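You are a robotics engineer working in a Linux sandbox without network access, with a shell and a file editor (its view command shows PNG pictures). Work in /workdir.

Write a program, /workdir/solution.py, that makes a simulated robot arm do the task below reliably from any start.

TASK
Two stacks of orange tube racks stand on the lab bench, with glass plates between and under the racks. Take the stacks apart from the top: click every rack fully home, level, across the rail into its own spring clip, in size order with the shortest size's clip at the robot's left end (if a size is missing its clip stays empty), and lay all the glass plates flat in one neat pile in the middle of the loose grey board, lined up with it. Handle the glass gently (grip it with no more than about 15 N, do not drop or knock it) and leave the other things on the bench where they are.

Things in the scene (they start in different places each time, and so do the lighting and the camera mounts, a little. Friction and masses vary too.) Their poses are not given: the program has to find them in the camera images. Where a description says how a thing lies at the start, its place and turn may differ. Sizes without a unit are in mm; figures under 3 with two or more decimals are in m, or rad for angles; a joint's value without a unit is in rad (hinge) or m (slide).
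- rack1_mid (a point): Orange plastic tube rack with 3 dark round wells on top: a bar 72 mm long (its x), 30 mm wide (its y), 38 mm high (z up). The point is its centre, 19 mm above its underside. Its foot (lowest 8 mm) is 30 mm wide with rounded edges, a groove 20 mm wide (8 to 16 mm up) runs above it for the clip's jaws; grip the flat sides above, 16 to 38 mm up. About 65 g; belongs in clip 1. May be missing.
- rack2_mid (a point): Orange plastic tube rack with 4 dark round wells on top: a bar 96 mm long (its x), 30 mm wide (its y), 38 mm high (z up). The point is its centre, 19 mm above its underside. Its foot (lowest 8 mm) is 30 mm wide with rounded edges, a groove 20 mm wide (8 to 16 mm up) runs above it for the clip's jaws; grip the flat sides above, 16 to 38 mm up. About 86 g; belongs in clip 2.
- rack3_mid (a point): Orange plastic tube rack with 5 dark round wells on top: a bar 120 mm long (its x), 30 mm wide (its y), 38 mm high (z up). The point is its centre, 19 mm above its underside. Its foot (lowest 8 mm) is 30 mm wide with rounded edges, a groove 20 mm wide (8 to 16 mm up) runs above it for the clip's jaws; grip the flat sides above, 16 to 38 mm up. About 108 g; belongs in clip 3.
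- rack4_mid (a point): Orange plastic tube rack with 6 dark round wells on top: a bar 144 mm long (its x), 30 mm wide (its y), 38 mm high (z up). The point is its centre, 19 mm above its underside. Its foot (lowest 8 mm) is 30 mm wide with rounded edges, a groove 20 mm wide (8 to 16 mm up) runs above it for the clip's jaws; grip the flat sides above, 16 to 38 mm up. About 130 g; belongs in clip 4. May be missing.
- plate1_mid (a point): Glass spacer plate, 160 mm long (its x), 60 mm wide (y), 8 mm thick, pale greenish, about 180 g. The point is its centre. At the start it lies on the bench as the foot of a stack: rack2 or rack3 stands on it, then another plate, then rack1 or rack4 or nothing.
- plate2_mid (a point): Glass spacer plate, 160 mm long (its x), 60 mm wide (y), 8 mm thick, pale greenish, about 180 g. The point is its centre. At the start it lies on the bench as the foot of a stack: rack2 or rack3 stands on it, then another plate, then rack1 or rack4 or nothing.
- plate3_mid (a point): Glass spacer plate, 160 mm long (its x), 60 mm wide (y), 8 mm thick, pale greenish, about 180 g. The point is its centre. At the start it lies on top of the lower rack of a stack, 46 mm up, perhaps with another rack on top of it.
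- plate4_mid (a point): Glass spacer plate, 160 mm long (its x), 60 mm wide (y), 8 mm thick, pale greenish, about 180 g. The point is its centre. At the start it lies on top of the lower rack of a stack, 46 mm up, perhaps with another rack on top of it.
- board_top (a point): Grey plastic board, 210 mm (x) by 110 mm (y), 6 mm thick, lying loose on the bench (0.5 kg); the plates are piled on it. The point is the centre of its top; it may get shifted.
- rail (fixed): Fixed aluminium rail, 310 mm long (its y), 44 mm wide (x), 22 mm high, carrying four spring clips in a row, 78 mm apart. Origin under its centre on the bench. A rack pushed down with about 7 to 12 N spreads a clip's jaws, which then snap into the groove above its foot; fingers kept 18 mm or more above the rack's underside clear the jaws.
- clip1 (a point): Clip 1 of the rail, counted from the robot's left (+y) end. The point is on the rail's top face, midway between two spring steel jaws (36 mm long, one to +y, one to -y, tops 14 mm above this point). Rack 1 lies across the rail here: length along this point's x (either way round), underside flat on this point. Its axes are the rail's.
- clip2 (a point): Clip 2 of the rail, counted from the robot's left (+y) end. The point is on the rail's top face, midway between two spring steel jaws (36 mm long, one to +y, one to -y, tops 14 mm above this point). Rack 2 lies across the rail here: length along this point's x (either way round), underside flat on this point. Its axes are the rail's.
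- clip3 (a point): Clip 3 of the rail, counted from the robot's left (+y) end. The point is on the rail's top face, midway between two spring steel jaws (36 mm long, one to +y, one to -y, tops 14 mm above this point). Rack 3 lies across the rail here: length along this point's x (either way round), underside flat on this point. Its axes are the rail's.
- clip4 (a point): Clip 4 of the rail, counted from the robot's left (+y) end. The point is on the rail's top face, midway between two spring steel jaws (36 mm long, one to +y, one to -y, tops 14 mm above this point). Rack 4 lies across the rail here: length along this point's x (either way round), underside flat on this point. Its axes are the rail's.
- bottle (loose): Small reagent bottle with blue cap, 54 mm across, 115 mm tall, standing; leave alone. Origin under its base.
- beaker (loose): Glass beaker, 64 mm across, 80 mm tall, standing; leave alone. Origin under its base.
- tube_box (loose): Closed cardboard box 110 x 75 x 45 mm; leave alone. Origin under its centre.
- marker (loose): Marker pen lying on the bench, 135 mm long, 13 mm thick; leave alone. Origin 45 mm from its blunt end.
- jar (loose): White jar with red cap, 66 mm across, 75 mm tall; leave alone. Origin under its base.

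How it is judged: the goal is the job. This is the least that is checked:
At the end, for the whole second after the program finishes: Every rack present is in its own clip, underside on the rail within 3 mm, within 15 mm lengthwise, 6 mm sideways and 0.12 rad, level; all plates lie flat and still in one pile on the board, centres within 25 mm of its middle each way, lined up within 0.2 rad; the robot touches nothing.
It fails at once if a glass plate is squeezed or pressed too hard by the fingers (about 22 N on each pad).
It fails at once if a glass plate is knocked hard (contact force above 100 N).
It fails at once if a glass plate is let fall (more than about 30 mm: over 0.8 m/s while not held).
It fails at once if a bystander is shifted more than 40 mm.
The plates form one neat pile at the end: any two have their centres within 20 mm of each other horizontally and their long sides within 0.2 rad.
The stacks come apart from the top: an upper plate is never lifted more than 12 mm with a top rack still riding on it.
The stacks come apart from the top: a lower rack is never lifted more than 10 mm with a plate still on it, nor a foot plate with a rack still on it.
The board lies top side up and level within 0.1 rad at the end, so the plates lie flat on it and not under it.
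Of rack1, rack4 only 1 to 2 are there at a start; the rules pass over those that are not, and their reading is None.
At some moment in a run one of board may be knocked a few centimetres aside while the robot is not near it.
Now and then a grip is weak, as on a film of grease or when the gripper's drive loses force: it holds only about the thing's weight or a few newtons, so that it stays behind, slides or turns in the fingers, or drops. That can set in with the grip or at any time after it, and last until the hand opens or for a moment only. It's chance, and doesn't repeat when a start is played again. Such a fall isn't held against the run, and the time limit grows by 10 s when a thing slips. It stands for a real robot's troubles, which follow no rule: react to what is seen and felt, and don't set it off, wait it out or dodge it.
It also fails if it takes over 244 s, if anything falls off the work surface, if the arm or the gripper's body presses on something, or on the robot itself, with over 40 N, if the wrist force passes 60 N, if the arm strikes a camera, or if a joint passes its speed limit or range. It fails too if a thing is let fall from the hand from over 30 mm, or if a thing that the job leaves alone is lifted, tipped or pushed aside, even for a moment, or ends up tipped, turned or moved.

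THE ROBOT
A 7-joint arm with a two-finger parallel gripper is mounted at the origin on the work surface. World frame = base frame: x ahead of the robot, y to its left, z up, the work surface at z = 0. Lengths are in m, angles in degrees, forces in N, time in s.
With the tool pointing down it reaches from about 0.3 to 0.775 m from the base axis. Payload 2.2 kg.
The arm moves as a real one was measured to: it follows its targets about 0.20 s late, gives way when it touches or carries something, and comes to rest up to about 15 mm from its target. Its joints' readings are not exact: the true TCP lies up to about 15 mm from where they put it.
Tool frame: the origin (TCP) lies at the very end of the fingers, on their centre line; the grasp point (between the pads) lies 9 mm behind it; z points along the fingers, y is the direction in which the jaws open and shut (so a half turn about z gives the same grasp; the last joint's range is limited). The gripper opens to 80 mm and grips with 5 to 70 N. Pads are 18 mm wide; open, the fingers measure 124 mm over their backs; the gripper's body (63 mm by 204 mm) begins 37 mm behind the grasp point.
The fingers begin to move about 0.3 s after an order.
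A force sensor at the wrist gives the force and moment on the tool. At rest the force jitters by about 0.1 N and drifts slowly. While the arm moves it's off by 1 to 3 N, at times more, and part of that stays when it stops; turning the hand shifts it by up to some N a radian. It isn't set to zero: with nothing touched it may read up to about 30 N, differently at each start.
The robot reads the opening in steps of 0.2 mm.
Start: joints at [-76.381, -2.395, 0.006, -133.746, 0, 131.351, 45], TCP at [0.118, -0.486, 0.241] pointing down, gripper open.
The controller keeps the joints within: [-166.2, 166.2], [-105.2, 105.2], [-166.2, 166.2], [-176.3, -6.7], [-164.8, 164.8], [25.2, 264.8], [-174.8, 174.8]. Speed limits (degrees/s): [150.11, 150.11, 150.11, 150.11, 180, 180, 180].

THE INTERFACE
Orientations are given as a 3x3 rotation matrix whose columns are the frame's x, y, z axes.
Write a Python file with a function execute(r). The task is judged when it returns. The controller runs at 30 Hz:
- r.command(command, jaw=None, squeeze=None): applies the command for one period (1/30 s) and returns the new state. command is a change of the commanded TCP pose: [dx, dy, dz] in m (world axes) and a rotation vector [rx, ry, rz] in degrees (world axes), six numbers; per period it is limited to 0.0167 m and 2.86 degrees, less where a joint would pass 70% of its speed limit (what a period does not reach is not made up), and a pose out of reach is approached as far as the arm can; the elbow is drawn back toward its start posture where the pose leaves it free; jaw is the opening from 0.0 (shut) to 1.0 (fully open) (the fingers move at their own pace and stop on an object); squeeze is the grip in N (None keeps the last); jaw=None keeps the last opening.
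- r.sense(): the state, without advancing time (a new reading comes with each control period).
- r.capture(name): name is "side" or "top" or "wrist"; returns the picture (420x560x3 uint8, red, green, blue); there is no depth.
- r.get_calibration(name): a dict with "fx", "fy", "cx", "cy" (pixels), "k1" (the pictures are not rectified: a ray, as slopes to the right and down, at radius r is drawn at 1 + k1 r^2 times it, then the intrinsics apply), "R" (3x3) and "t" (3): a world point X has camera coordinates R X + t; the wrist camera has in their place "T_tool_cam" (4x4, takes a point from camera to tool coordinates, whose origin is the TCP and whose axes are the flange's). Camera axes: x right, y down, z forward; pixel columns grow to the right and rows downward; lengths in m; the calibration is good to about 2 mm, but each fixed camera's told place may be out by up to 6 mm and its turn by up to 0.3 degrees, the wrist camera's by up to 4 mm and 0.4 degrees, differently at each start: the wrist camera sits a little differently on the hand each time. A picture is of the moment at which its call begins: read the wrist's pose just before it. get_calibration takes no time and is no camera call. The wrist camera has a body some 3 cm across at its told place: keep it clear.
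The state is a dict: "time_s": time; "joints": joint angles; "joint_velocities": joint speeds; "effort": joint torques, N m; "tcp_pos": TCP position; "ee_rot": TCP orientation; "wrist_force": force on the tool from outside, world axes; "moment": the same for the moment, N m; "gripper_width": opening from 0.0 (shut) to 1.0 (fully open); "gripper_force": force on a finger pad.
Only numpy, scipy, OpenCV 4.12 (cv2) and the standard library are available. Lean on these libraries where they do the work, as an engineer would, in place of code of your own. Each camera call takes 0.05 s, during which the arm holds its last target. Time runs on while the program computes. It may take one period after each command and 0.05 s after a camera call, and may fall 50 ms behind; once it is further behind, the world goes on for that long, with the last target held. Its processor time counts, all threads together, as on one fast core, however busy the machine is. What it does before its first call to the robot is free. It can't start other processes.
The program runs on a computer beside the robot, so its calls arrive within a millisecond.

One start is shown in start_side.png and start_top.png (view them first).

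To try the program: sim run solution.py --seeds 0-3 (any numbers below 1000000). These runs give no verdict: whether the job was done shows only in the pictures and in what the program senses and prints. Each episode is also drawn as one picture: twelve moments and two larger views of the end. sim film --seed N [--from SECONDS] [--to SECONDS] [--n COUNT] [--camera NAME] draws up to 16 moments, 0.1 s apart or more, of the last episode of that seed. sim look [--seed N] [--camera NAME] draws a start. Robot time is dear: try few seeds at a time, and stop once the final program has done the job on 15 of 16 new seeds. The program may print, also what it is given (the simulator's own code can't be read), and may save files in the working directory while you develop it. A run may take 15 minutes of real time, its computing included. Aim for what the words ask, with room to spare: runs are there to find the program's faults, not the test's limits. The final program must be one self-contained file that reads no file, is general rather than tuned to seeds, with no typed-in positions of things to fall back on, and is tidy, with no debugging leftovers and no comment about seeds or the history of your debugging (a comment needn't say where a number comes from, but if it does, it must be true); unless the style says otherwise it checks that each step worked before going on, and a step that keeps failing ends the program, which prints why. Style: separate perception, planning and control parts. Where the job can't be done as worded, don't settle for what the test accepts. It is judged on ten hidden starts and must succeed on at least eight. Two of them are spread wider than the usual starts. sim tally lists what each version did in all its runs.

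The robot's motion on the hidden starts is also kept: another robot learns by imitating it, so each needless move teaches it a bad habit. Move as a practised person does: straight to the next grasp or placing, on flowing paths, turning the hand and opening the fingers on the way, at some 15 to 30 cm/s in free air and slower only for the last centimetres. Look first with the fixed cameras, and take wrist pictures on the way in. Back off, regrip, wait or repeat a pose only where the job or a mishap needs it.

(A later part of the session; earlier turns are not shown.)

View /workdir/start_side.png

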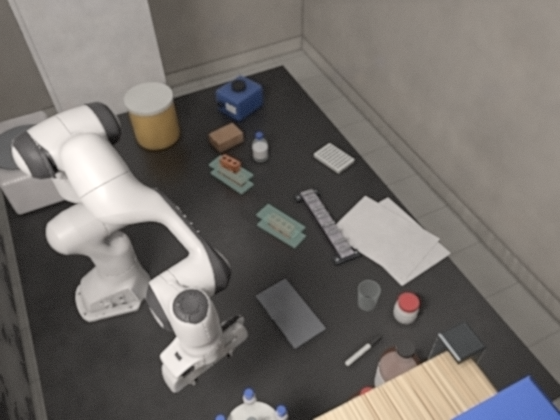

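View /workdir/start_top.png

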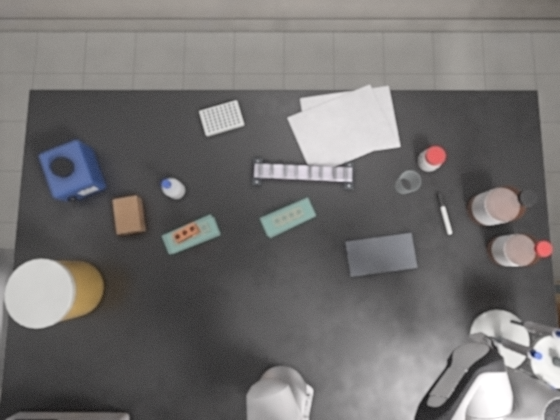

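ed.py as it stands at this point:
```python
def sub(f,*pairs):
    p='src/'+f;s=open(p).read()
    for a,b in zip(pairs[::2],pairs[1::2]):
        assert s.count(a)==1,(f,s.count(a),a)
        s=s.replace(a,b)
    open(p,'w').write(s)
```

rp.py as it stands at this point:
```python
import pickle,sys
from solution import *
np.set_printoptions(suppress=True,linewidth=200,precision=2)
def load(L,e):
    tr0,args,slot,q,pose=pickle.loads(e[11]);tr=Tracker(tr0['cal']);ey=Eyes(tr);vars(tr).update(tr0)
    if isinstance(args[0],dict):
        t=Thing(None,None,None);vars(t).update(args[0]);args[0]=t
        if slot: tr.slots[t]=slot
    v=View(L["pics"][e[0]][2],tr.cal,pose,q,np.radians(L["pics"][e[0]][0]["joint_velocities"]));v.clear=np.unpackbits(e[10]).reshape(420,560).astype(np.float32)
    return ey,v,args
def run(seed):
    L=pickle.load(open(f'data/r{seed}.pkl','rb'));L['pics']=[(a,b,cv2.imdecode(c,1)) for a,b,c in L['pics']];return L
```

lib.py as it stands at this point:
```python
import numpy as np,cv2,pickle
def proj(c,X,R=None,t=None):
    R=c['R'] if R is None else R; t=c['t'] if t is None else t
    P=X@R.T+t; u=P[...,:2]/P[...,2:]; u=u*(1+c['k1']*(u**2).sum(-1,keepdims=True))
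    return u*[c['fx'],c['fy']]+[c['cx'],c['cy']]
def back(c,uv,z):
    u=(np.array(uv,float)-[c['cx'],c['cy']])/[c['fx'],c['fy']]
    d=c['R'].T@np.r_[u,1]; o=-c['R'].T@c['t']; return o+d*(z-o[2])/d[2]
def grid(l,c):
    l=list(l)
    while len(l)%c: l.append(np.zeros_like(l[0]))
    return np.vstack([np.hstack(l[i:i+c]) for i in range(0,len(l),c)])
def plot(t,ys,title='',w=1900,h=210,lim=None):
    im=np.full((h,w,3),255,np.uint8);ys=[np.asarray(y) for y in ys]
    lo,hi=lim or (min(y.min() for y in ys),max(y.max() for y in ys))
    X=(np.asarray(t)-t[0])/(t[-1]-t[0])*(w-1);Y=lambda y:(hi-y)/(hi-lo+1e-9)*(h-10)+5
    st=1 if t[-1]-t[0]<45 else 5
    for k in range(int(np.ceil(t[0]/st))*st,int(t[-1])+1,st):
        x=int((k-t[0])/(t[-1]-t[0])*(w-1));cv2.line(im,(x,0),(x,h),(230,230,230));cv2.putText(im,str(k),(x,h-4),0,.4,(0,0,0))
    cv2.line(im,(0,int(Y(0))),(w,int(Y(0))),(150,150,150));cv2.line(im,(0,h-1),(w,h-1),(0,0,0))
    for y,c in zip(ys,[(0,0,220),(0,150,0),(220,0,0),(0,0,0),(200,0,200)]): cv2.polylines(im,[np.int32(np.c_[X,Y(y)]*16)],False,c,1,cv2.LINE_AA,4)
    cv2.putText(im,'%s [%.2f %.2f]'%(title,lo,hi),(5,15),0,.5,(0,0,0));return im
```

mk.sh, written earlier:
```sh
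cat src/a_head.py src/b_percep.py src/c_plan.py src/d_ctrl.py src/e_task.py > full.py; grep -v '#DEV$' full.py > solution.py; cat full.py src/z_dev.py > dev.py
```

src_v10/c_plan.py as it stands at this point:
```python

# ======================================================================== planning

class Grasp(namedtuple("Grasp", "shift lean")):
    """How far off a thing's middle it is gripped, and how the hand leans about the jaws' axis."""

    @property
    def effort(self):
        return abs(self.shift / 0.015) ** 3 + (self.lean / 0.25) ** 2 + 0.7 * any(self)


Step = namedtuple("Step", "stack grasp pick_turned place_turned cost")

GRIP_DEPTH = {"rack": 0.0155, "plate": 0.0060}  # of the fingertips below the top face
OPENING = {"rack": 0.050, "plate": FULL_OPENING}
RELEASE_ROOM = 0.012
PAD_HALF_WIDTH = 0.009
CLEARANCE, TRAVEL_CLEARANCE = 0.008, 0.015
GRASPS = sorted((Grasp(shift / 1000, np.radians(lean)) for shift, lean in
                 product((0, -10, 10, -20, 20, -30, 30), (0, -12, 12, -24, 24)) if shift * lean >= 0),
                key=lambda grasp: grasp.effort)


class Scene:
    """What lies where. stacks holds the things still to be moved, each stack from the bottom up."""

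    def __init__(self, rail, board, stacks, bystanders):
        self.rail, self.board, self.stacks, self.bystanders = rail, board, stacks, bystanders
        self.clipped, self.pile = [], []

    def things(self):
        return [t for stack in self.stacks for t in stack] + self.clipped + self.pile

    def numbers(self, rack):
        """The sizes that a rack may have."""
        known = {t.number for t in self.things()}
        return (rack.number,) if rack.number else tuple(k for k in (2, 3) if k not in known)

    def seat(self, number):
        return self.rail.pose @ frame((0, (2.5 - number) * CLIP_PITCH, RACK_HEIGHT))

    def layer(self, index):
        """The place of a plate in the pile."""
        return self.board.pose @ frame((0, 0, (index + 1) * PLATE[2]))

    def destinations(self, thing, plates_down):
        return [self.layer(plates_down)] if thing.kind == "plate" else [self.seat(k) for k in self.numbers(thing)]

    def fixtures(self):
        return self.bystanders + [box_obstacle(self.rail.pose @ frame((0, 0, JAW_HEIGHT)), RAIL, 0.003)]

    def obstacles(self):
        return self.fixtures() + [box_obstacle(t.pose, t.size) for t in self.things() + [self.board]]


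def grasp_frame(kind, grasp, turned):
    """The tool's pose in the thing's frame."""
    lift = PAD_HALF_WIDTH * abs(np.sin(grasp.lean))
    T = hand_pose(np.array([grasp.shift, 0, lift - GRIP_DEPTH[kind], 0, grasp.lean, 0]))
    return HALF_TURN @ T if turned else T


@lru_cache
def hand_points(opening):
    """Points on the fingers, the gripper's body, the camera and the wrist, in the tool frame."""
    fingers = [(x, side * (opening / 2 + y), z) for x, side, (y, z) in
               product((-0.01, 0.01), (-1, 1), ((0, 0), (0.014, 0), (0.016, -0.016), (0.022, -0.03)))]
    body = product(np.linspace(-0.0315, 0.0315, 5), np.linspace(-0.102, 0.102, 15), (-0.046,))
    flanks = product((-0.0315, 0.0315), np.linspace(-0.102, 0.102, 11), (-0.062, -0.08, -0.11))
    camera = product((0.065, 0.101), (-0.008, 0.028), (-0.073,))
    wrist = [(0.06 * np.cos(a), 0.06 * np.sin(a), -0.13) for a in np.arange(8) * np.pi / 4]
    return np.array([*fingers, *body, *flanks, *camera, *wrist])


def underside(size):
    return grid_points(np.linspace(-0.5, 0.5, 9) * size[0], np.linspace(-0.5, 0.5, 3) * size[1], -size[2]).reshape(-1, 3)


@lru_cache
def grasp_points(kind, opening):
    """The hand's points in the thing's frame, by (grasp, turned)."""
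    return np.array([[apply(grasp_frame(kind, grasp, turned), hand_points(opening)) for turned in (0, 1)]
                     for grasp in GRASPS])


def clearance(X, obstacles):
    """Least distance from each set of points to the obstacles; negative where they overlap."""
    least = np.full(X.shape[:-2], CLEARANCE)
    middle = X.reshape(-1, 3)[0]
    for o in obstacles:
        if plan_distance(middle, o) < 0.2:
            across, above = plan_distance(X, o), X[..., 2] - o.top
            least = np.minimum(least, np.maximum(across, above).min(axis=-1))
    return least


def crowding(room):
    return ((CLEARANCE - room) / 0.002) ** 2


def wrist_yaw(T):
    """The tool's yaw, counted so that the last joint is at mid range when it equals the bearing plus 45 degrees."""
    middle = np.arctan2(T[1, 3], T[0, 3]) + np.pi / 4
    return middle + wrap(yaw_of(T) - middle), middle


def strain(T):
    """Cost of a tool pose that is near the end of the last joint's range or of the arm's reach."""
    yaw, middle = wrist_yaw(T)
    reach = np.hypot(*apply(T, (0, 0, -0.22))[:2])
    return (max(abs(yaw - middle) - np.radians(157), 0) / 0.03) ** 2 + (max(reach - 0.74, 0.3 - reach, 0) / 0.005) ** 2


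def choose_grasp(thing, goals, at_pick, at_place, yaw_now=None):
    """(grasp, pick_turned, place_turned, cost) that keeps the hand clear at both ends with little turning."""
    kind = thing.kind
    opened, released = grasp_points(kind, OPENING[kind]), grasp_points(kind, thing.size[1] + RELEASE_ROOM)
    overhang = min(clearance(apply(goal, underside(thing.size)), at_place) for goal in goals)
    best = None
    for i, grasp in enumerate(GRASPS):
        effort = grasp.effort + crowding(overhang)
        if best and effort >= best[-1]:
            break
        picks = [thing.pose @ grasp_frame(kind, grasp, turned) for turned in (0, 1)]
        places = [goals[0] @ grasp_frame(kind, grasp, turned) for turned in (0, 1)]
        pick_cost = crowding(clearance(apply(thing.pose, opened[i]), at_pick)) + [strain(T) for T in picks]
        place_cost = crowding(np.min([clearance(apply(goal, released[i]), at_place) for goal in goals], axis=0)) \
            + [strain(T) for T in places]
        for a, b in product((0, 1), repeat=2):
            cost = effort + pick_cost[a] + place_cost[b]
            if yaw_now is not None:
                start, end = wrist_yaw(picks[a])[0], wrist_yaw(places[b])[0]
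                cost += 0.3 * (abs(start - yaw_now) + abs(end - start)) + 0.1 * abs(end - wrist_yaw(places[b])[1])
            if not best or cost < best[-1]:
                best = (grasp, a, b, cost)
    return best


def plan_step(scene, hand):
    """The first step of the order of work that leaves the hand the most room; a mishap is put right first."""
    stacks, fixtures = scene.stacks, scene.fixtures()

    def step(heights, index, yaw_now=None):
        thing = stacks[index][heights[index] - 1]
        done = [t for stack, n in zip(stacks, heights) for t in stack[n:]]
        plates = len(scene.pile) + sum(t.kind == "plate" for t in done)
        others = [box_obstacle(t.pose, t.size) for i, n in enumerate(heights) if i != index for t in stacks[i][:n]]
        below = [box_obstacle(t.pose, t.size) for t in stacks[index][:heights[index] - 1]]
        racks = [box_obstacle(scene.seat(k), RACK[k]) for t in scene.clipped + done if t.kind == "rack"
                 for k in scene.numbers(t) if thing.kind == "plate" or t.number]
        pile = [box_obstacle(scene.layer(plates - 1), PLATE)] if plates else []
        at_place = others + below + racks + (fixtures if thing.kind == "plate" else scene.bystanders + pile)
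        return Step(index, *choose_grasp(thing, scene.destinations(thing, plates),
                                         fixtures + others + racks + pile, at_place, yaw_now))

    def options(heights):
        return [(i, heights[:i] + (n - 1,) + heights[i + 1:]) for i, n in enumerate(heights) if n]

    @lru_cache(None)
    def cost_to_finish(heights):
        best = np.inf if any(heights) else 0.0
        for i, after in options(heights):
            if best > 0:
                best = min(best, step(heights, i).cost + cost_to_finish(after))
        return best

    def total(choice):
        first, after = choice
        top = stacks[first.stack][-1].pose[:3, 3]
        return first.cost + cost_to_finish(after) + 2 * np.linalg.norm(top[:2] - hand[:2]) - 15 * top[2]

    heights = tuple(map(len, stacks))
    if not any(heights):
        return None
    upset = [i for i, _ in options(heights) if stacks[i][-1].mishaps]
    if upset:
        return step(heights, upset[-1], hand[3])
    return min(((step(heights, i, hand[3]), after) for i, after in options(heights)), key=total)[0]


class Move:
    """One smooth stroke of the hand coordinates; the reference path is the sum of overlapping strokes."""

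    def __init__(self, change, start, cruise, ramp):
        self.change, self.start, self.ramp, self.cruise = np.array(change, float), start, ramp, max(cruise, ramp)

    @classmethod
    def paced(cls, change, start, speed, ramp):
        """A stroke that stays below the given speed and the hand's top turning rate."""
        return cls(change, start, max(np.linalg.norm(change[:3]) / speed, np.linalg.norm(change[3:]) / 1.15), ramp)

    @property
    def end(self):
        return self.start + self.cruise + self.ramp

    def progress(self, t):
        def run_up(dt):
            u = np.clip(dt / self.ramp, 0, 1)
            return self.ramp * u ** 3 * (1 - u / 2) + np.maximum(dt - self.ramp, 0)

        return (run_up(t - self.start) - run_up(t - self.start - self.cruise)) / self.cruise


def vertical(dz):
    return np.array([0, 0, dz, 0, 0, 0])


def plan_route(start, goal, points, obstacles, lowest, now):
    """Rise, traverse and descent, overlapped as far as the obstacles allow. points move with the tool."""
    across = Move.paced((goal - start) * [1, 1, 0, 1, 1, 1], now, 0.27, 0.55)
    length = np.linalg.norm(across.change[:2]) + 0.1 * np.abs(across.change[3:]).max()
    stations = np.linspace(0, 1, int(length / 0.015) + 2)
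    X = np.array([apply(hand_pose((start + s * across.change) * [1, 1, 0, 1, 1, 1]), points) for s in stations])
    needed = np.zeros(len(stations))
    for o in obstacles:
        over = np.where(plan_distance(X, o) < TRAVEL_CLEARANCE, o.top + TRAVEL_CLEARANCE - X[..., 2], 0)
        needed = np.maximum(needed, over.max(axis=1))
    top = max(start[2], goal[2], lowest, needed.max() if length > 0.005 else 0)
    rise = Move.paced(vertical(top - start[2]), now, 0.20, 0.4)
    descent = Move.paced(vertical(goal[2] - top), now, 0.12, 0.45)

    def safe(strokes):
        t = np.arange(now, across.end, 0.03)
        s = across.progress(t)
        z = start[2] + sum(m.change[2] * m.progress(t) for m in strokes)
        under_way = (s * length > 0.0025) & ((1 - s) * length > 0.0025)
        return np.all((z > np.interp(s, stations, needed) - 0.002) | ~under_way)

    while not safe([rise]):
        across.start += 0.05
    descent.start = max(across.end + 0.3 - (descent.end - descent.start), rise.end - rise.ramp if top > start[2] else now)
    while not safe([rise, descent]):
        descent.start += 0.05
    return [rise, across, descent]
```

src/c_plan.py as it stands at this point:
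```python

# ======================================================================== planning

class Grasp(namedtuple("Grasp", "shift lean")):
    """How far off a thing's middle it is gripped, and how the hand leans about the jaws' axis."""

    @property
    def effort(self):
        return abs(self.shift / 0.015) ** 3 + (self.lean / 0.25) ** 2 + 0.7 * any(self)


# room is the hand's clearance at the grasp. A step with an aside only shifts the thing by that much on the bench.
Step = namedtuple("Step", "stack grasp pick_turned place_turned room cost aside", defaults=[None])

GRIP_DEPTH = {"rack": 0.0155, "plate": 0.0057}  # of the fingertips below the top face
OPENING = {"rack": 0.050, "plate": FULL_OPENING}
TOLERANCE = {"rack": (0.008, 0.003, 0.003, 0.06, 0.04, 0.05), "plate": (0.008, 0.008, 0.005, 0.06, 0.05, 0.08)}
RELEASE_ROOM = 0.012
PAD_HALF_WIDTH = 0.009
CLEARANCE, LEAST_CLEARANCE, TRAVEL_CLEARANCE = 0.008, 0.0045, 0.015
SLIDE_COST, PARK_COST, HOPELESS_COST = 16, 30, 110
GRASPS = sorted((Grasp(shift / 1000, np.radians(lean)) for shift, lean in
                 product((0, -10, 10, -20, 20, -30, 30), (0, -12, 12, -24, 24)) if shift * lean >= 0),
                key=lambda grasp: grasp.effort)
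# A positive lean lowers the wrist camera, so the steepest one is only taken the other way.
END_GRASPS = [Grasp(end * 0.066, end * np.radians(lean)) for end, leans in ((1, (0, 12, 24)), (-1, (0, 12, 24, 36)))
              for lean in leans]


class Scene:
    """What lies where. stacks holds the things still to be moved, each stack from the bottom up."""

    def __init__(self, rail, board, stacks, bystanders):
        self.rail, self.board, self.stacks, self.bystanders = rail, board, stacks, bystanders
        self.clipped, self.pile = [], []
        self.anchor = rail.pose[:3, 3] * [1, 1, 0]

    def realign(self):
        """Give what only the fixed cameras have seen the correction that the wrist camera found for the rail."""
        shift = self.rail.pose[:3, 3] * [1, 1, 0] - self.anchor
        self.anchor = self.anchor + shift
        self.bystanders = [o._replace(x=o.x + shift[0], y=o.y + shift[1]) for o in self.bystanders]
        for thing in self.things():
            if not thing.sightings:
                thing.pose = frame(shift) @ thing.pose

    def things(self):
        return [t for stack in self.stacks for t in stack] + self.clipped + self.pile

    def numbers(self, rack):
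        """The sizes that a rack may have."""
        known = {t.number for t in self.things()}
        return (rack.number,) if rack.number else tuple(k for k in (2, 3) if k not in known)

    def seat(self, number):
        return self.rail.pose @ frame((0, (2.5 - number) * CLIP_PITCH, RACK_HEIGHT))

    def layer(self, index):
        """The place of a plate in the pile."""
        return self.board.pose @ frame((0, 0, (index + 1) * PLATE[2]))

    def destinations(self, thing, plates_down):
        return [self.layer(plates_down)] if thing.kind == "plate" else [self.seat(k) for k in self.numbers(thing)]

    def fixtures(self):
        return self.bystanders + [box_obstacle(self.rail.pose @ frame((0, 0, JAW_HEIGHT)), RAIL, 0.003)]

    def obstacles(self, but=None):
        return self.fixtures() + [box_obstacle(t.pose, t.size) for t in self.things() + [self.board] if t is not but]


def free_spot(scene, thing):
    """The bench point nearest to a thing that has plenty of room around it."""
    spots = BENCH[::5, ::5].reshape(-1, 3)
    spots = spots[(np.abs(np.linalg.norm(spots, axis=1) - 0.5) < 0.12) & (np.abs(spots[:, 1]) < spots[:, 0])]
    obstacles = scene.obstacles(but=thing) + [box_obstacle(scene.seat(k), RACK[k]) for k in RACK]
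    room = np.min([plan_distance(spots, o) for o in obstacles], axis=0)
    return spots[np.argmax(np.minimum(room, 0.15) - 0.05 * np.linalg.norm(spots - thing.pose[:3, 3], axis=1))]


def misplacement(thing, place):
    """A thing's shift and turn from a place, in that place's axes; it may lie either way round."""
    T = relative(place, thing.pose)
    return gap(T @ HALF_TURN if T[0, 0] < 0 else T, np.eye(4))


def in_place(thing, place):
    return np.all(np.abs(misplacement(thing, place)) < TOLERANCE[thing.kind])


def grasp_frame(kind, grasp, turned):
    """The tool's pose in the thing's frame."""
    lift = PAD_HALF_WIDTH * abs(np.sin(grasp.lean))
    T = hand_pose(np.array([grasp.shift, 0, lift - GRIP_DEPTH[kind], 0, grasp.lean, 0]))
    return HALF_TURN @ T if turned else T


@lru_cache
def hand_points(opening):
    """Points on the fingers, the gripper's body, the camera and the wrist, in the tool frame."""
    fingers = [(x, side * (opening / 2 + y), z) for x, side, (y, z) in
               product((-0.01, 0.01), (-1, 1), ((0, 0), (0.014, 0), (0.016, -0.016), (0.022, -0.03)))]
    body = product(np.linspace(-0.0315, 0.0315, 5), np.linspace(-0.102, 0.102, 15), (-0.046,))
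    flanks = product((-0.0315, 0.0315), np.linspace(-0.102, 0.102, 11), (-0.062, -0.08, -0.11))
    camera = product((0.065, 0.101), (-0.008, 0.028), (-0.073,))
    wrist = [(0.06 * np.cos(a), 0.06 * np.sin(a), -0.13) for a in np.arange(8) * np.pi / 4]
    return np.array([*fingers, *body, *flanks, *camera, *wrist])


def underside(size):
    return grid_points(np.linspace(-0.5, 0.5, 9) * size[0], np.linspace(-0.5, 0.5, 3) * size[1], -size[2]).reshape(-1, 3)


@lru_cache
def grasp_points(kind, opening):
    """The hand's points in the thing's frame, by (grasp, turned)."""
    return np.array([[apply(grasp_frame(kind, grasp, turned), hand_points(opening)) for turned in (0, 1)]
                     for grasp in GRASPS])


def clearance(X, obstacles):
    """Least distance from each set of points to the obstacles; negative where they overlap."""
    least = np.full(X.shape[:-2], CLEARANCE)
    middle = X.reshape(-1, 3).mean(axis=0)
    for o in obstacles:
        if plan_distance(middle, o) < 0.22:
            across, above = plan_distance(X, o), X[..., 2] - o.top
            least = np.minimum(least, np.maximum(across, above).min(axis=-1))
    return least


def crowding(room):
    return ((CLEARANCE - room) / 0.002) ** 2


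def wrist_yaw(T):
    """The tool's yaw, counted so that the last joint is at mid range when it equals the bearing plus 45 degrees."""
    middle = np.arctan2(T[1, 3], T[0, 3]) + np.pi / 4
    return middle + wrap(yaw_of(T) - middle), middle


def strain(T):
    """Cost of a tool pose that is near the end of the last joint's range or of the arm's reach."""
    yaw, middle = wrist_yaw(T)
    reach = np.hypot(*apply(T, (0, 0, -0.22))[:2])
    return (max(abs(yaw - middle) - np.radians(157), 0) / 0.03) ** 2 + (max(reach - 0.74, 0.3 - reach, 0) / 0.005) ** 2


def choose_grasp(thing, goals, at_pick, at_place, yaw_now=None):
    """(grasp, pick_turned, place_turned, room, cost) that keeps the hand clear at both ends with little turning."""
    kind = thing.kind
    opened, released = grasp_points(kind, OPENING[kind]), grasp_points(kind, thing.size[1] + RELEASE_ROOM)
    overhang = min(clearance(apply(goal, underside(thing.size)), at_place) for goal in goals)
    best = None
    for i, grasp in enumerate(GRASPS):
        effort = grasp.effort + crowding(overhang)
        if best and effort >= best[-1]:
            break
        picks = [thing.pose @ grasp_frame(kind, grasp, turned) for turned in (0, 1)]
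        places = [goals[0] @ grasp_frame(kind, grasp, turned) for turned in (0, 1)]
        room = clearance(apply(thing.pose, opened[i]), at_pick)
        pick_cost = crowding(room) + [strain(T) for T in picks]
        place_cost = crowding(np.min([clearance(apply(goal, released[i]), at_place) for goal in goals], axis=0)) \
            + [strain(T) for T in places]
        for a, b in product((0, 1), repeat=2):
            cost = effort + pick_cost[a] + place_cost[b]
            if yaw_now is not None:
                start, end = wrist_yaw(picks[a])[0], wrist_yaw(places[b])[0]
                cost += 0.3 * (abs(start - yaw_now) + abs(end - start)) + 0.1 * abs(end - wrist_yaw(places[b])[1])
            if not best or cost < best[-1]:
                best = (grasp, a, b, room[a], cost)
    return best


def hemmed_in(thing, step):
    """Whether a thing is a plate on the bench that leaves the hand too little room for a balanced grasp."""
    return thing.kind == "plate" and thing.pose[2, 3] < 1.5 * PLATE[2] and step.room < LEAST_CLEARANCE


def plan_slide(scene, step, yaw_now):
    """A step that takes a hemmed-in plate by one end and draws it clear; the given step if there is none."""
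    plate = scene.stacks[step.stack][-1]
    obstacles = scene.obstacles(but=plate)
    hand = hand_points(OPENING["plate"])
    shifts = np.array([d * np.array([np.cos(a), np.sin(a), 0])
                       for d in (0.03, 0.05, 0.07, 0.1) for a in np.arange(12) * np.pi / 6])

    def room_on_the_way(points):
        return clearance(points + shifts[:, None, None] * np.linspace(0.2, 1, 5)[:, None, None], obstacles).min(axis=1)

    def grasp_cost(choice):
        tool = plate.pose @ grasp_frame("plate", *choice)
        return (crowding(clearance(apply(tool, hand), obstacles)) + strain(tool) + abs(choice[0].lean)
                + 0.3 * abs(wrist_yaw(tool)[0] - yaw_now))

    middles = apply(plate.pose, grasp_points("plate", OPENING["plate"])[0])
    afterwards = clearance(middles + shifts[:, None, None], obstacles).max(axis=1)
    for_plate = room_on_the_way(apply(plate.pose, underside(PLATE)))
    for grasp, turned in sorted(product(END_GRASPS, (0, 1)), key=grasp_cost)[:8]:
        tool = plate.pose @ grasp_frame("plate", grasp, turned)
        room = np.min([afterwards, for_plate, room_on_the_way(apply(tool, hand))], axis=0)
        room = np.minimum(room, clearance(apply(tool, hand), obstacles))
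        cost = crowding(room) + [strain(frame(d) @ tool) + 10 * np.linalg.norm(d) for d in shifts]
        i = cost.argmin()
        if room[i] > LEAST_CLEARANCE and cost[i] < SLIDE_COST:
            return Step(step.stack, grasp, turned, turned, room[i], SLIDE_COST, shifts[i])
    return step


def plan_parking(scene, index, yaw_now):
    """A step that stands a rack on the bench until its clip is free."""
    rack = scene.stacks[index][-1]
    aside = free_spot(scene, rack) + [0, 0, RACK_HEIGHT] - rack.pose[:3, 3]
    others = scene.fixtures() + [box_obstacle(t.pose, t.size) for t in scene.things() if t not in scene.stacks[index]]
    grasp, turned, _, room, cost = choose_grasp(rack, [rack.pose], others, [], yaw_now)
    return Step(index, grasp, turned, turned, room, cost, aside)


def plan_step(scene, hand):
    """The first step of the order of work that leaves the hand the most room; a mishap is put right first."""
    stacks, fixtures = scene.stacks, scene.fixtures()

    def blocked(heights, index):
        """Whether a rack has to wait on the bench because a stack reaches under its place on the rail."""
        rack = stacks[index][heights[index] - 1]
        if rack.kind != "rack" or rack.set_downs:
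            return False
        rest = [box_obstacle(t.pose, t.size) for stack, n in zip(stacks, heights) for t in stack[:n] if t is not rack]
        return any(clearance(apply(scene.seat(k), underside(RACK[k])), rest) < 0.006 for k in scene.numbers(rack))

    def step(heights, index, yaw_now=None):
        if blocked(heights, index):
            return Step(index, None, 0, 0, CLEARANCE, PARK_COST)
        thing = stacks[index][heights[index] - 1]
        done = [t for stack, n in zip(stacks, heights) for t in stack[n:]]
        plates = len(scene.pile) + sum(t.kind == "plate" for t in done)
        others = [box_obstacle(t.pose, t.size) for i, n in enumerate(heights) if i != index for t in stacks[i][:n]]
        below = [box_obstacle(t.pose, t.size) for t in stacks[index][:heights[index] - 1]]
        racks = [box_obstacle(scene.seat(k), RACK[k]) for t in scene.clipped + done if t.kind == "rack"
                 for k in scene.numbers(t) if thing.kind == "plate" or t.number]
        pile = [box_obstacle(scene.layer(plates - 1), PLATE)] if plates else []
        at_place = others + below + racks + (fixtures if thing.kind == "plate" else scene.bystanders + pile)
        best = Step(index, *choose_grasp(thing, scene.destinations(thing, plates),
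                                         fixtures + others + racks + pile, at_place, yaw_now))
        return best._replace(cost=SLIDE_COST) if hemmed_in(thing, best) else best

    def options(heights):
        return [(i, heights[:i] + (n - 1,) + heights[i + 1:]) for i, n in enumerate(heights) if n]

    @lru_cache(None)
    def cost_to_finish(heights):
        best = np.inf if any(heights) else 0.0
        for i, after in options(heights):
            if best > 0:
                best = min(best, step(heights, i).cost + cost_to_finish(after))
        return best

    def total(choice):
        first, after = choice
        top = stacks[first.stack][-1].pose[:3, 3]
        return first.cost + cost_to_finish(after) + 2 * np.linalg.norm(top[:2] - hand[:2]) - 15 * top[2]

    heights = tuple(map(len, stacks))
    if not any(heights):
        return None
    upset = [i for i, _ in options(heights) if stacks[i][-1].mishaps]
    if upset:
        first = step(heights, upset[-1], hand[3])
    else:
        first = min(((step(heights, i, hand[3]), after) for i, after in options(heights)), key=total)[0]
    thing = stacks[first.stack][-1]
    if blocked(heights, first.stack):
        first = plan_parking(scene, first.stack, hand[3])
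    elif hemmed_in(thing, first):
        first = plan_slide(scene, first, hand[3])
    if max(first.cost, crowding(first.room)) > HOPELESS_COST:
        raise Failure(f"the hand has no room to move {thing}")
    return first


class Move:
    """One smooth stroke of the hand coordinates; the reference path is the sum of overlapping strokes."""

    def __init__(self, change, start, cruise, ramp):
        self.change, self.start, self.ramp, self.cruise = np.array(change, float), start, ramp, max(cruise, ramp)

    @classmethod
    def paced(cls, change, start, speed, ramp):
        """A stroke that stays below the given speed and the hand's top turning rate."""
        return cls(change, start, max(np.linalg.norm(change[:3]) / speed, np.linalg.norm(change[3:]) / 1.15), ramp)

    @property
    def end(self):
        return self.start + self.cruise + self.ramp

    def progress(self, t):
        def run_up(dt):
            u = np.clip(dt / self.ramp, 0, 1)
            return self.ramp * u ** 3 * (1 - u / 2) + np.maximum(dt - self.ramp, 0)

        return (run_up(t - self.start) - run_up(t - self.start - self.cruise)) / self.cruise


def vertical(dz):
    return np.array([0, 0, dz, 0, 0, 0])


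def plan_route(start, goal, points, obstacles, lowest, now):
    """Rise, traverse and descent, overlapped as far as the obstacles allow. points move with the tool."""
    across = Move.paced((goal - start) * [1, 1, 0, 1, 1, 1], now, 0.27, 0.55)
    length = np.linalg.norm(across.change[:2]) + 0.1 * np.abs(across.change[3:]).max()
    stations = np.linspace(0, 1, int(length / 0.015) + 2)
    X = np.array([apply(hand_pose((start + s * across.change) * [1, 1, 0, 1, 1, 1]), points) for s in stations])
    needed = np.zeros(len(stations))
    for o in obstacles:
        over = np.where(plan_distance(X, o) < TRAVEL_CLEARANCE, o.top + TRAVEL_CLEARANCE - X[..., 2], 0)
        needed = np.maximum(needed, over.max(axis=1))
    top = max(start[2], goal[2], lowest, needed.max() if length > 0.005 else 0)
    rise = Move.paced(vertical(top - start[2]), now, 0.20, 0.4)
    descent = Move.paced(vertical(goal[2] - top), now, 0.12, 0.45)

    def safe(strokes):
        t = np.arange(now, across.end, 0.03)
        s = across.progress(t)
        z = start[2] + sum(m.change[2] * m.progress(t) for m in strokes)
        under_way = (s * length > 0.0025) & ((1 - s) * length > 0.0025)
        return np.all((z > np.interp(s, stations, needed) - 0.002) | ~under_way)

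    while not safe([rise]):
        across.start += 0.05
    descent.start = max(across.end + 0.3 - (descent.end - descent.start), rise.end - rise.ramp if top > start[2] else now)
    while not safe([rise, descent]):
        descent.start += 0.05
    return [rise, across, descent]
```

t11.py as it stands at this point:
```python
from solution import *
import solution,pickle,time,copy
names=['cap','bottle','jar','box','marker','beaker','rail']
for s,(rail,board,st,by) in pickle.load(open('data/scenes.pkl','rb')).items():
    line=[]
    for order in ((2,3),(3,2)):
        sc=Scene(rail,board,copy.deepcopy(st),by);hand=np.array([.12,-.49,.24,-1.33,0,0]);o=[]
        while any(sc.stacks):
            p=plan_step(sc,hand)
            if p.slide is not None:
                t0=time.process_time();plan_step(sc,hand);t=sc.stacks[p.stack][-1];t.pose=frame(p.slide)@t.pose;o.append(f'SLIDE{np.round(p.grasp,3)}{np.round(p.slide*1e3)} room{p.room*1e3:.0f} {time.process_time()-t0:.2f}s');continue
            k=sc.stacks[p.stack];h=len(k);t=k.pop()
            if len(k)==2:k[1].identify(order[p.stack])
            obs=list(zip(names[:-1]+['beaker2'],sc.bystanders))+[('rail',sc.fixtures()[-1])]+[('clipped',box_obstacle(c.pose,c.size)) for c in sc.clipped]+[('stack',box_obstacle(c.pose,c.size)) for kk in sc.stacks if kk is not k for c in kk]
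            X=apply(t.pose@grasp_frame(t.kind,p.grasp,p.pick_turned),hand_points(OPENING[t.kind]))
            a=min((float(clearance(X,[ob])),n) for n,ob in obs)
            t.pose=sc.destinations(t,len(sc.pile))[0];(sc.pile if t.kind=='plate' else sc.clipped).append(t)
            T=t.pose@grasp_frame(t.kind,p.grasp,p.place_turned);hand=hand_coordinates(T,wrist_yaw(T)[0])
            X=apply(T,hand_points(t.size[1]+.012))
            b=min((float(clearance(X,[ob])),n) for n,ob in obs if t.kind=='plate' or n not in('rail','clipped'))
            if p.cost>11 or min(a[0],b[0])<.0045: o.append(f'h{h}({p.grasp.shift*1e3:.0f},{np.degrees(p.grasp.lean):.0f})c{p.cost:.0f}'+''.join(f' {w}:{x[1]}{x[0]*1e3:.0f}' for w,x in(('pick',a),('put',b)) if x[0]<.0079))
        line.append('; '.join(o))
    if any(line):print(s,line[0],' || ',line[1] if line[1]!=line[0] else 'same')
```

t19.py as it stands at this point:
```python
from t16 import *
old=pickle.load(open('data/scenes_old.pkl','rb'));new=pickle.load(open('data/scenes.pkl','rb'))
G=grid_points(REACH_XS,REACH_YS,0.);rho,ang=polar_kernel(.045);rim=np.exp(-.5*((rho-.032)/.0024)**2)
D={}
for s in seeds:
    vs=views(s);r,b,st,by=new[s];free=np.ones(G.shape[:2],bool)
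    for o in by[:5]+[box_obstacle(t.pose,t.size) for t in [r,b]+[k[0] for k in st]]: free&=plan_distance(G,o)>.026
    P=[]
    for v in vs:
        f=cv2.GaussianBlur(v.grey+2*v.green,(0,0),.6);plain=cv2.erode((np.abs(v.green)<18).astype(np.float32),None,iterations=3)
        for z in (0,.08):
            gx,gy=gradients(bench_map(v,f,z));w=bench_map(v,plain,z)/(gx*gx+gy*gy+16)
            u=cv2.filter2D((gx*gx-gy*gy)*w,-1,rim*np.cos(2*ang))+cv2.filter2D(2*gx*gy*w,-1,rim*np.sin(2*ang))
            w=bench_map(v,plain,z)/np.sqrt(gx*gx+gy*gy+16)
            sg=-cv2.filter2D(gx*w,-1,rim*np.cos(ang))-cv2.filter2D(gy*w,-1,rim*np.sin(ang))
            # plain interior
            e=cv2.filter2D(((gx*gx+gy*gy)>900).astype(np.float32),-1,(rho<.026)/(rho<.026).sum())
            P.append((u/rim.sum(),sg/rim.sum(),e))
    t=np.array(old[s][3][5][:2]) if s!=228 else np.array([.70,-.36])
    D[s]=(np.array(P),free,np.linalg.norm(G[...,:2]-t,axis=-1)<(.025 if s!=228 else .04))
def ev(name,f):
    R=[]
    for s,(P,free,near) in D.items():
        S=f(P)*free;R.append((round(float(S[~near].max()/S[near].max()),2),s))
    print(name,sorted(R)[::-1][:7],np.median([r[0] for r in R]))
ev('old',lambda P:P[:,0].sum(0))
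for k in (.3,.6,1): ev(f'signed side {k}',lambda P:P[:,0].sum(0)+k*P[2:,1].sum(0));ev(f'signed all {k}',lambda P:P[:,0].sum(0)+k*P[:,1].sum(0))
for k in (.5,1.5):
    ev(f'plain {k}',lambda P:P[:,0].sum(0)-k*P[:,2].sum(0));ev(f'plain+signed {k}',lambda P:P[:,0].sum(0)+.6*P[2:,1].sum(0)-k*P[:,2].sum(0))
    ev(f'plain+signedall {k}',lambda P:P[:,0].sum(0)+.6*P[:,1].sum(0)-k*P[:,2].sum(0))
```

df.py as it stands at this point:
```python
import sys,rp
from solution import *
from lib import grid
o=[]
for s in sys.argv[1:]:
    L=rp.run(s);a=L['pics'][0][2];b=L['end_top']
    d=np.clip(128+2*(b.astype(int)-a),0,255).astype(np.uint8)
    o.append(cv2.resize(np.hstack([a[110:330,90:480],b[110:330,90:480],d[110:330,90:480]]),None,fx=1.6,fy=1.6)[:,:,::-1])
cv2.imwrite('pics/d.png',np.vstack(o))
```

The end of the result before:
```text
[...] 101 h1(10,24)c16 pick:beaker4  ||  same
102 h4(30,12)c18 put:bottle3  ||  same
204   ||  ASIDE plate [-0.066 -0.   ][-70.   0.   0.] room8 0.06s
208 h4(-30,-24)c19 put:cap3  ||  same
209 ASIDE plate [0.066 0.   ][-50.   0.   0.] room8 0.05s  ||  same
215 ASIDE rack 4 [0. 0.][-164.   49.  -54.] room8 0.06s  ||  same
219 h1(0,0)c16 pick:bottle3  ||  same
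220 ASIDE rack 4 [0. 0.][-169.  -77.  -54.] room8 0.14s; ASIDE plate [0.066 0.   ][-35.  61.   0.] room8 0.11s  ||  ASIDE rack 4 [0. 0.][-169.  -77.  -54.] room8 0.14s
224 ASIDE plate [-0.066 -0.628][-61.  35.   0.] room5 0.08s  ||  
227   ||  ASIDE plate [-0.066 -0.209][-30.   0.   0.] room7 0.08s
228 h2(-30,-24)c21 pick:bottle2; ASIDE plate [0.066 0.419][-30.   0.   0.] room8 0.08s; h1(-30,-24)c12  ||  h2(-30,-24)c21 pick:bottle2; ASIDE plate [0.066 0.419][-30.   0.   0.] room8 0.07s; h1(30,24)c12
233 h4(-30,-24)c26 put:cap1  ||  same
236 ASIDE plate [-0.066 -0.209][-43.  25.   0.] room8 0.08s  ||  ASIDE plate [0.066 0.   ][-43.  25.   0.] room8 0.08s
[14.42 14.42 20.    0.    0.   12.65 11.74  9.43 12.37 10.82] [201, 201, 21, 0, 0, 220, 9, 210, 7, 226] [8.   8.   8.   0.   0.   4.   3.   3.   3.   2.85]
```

```bash
cd /workdir && python3 - <<'E'
from ed import sub
sub('c_plan.py',"    return ((CLEARANCE - room) / 0.002) ** 2\n","    return ((CLEARANCE - room) / 0.002) ** 2 + 10 * (room < LEAST_CLEARANCE)\n","HOPELESS_COST = 16, 30, 110","HOPELESS_COST = 16, 30, 120")
E
sh mk.sh; python3 t11.py | grep -v ASIDE; cat > t21.py <<'E'
from rp import *
from lib import grid
new=pickle.load(open('data/scenes.pkl','rb'));old=pickle.load(open('data/scenes_old.pkl','rb'));o=[]
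for s in (8,6,101,100,103,33):
    L=run(s);rail=[e[6][0][1] for e in L['ev'] if e[3]=='rail'][-1];sh=rail[:2,3]-new[s][0].pose[:2,3];print(s,sh*1e3)
    for j in (0,2,5):
        b=new[s][3][j];best=None
        for e in L['ev'][10:]:
            v=View(L['pics'][e[0]][2],L['cal']['wrist'],e[7]);u=v.project(np.array([b.x,b.y,b.top*.8]));d=abs(u-[280,170])/[280,170]
            if best is None or d.max()<best[0]: best=(d.max(),v,e[0])
        if best[0]>1.0: continue
        _,v,i=best;im=L['pics'][i][2][:,:,::-1].copy()
        for q,d,c in ((b,sh,(0,255,0)),(old[s][3][j],(0,0),(0,0,255))):
            for z in (0,q.top): cv2.polylines(im,[np.int32(v.project(ring(np.array([q.x+d[0],q.y+d[1],z]),(q.radius-.006) if z or j else .027,24).points))],True,c)
        o.append(im)
cv2.imwrite('pics/d.png',grid(o,3))
E
python3 t21.py
```

View /workdir/pics/d.png

```text
6 h2(10,12)c26 pick:beaker1; h1(30,12)c16 pick:clipped-0  ||  same
8 h3(30,24)c13 put:bottle8; h3(30,24)c13 put:bottle8; h1(30,24)c13 put:bottle8; h1(30,24)c13 put:bottle8  ||  same
42 h1(30,24)c12  ||  h1(-30,-24)c12
101 h1(10,24)c16 pick:beaker4  ||  same
102 h4(30,12)c28 put:bottle3  ||  same
208 h4(-30,-24)c29 put:cap3  ||  same
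219 h1(0,0)c16 pick:bottle3  ||  same
233 h4(-30,-24)c36 put:cap1  ||  same
8 [ 0.34 -3.21]
6 [4.67 2.21]
101 [ 0.89 -2.79]
100 [2.9  4.55]
103 [ 0.96 -3.2 ]
33 [ 1.8 -6.4]
```

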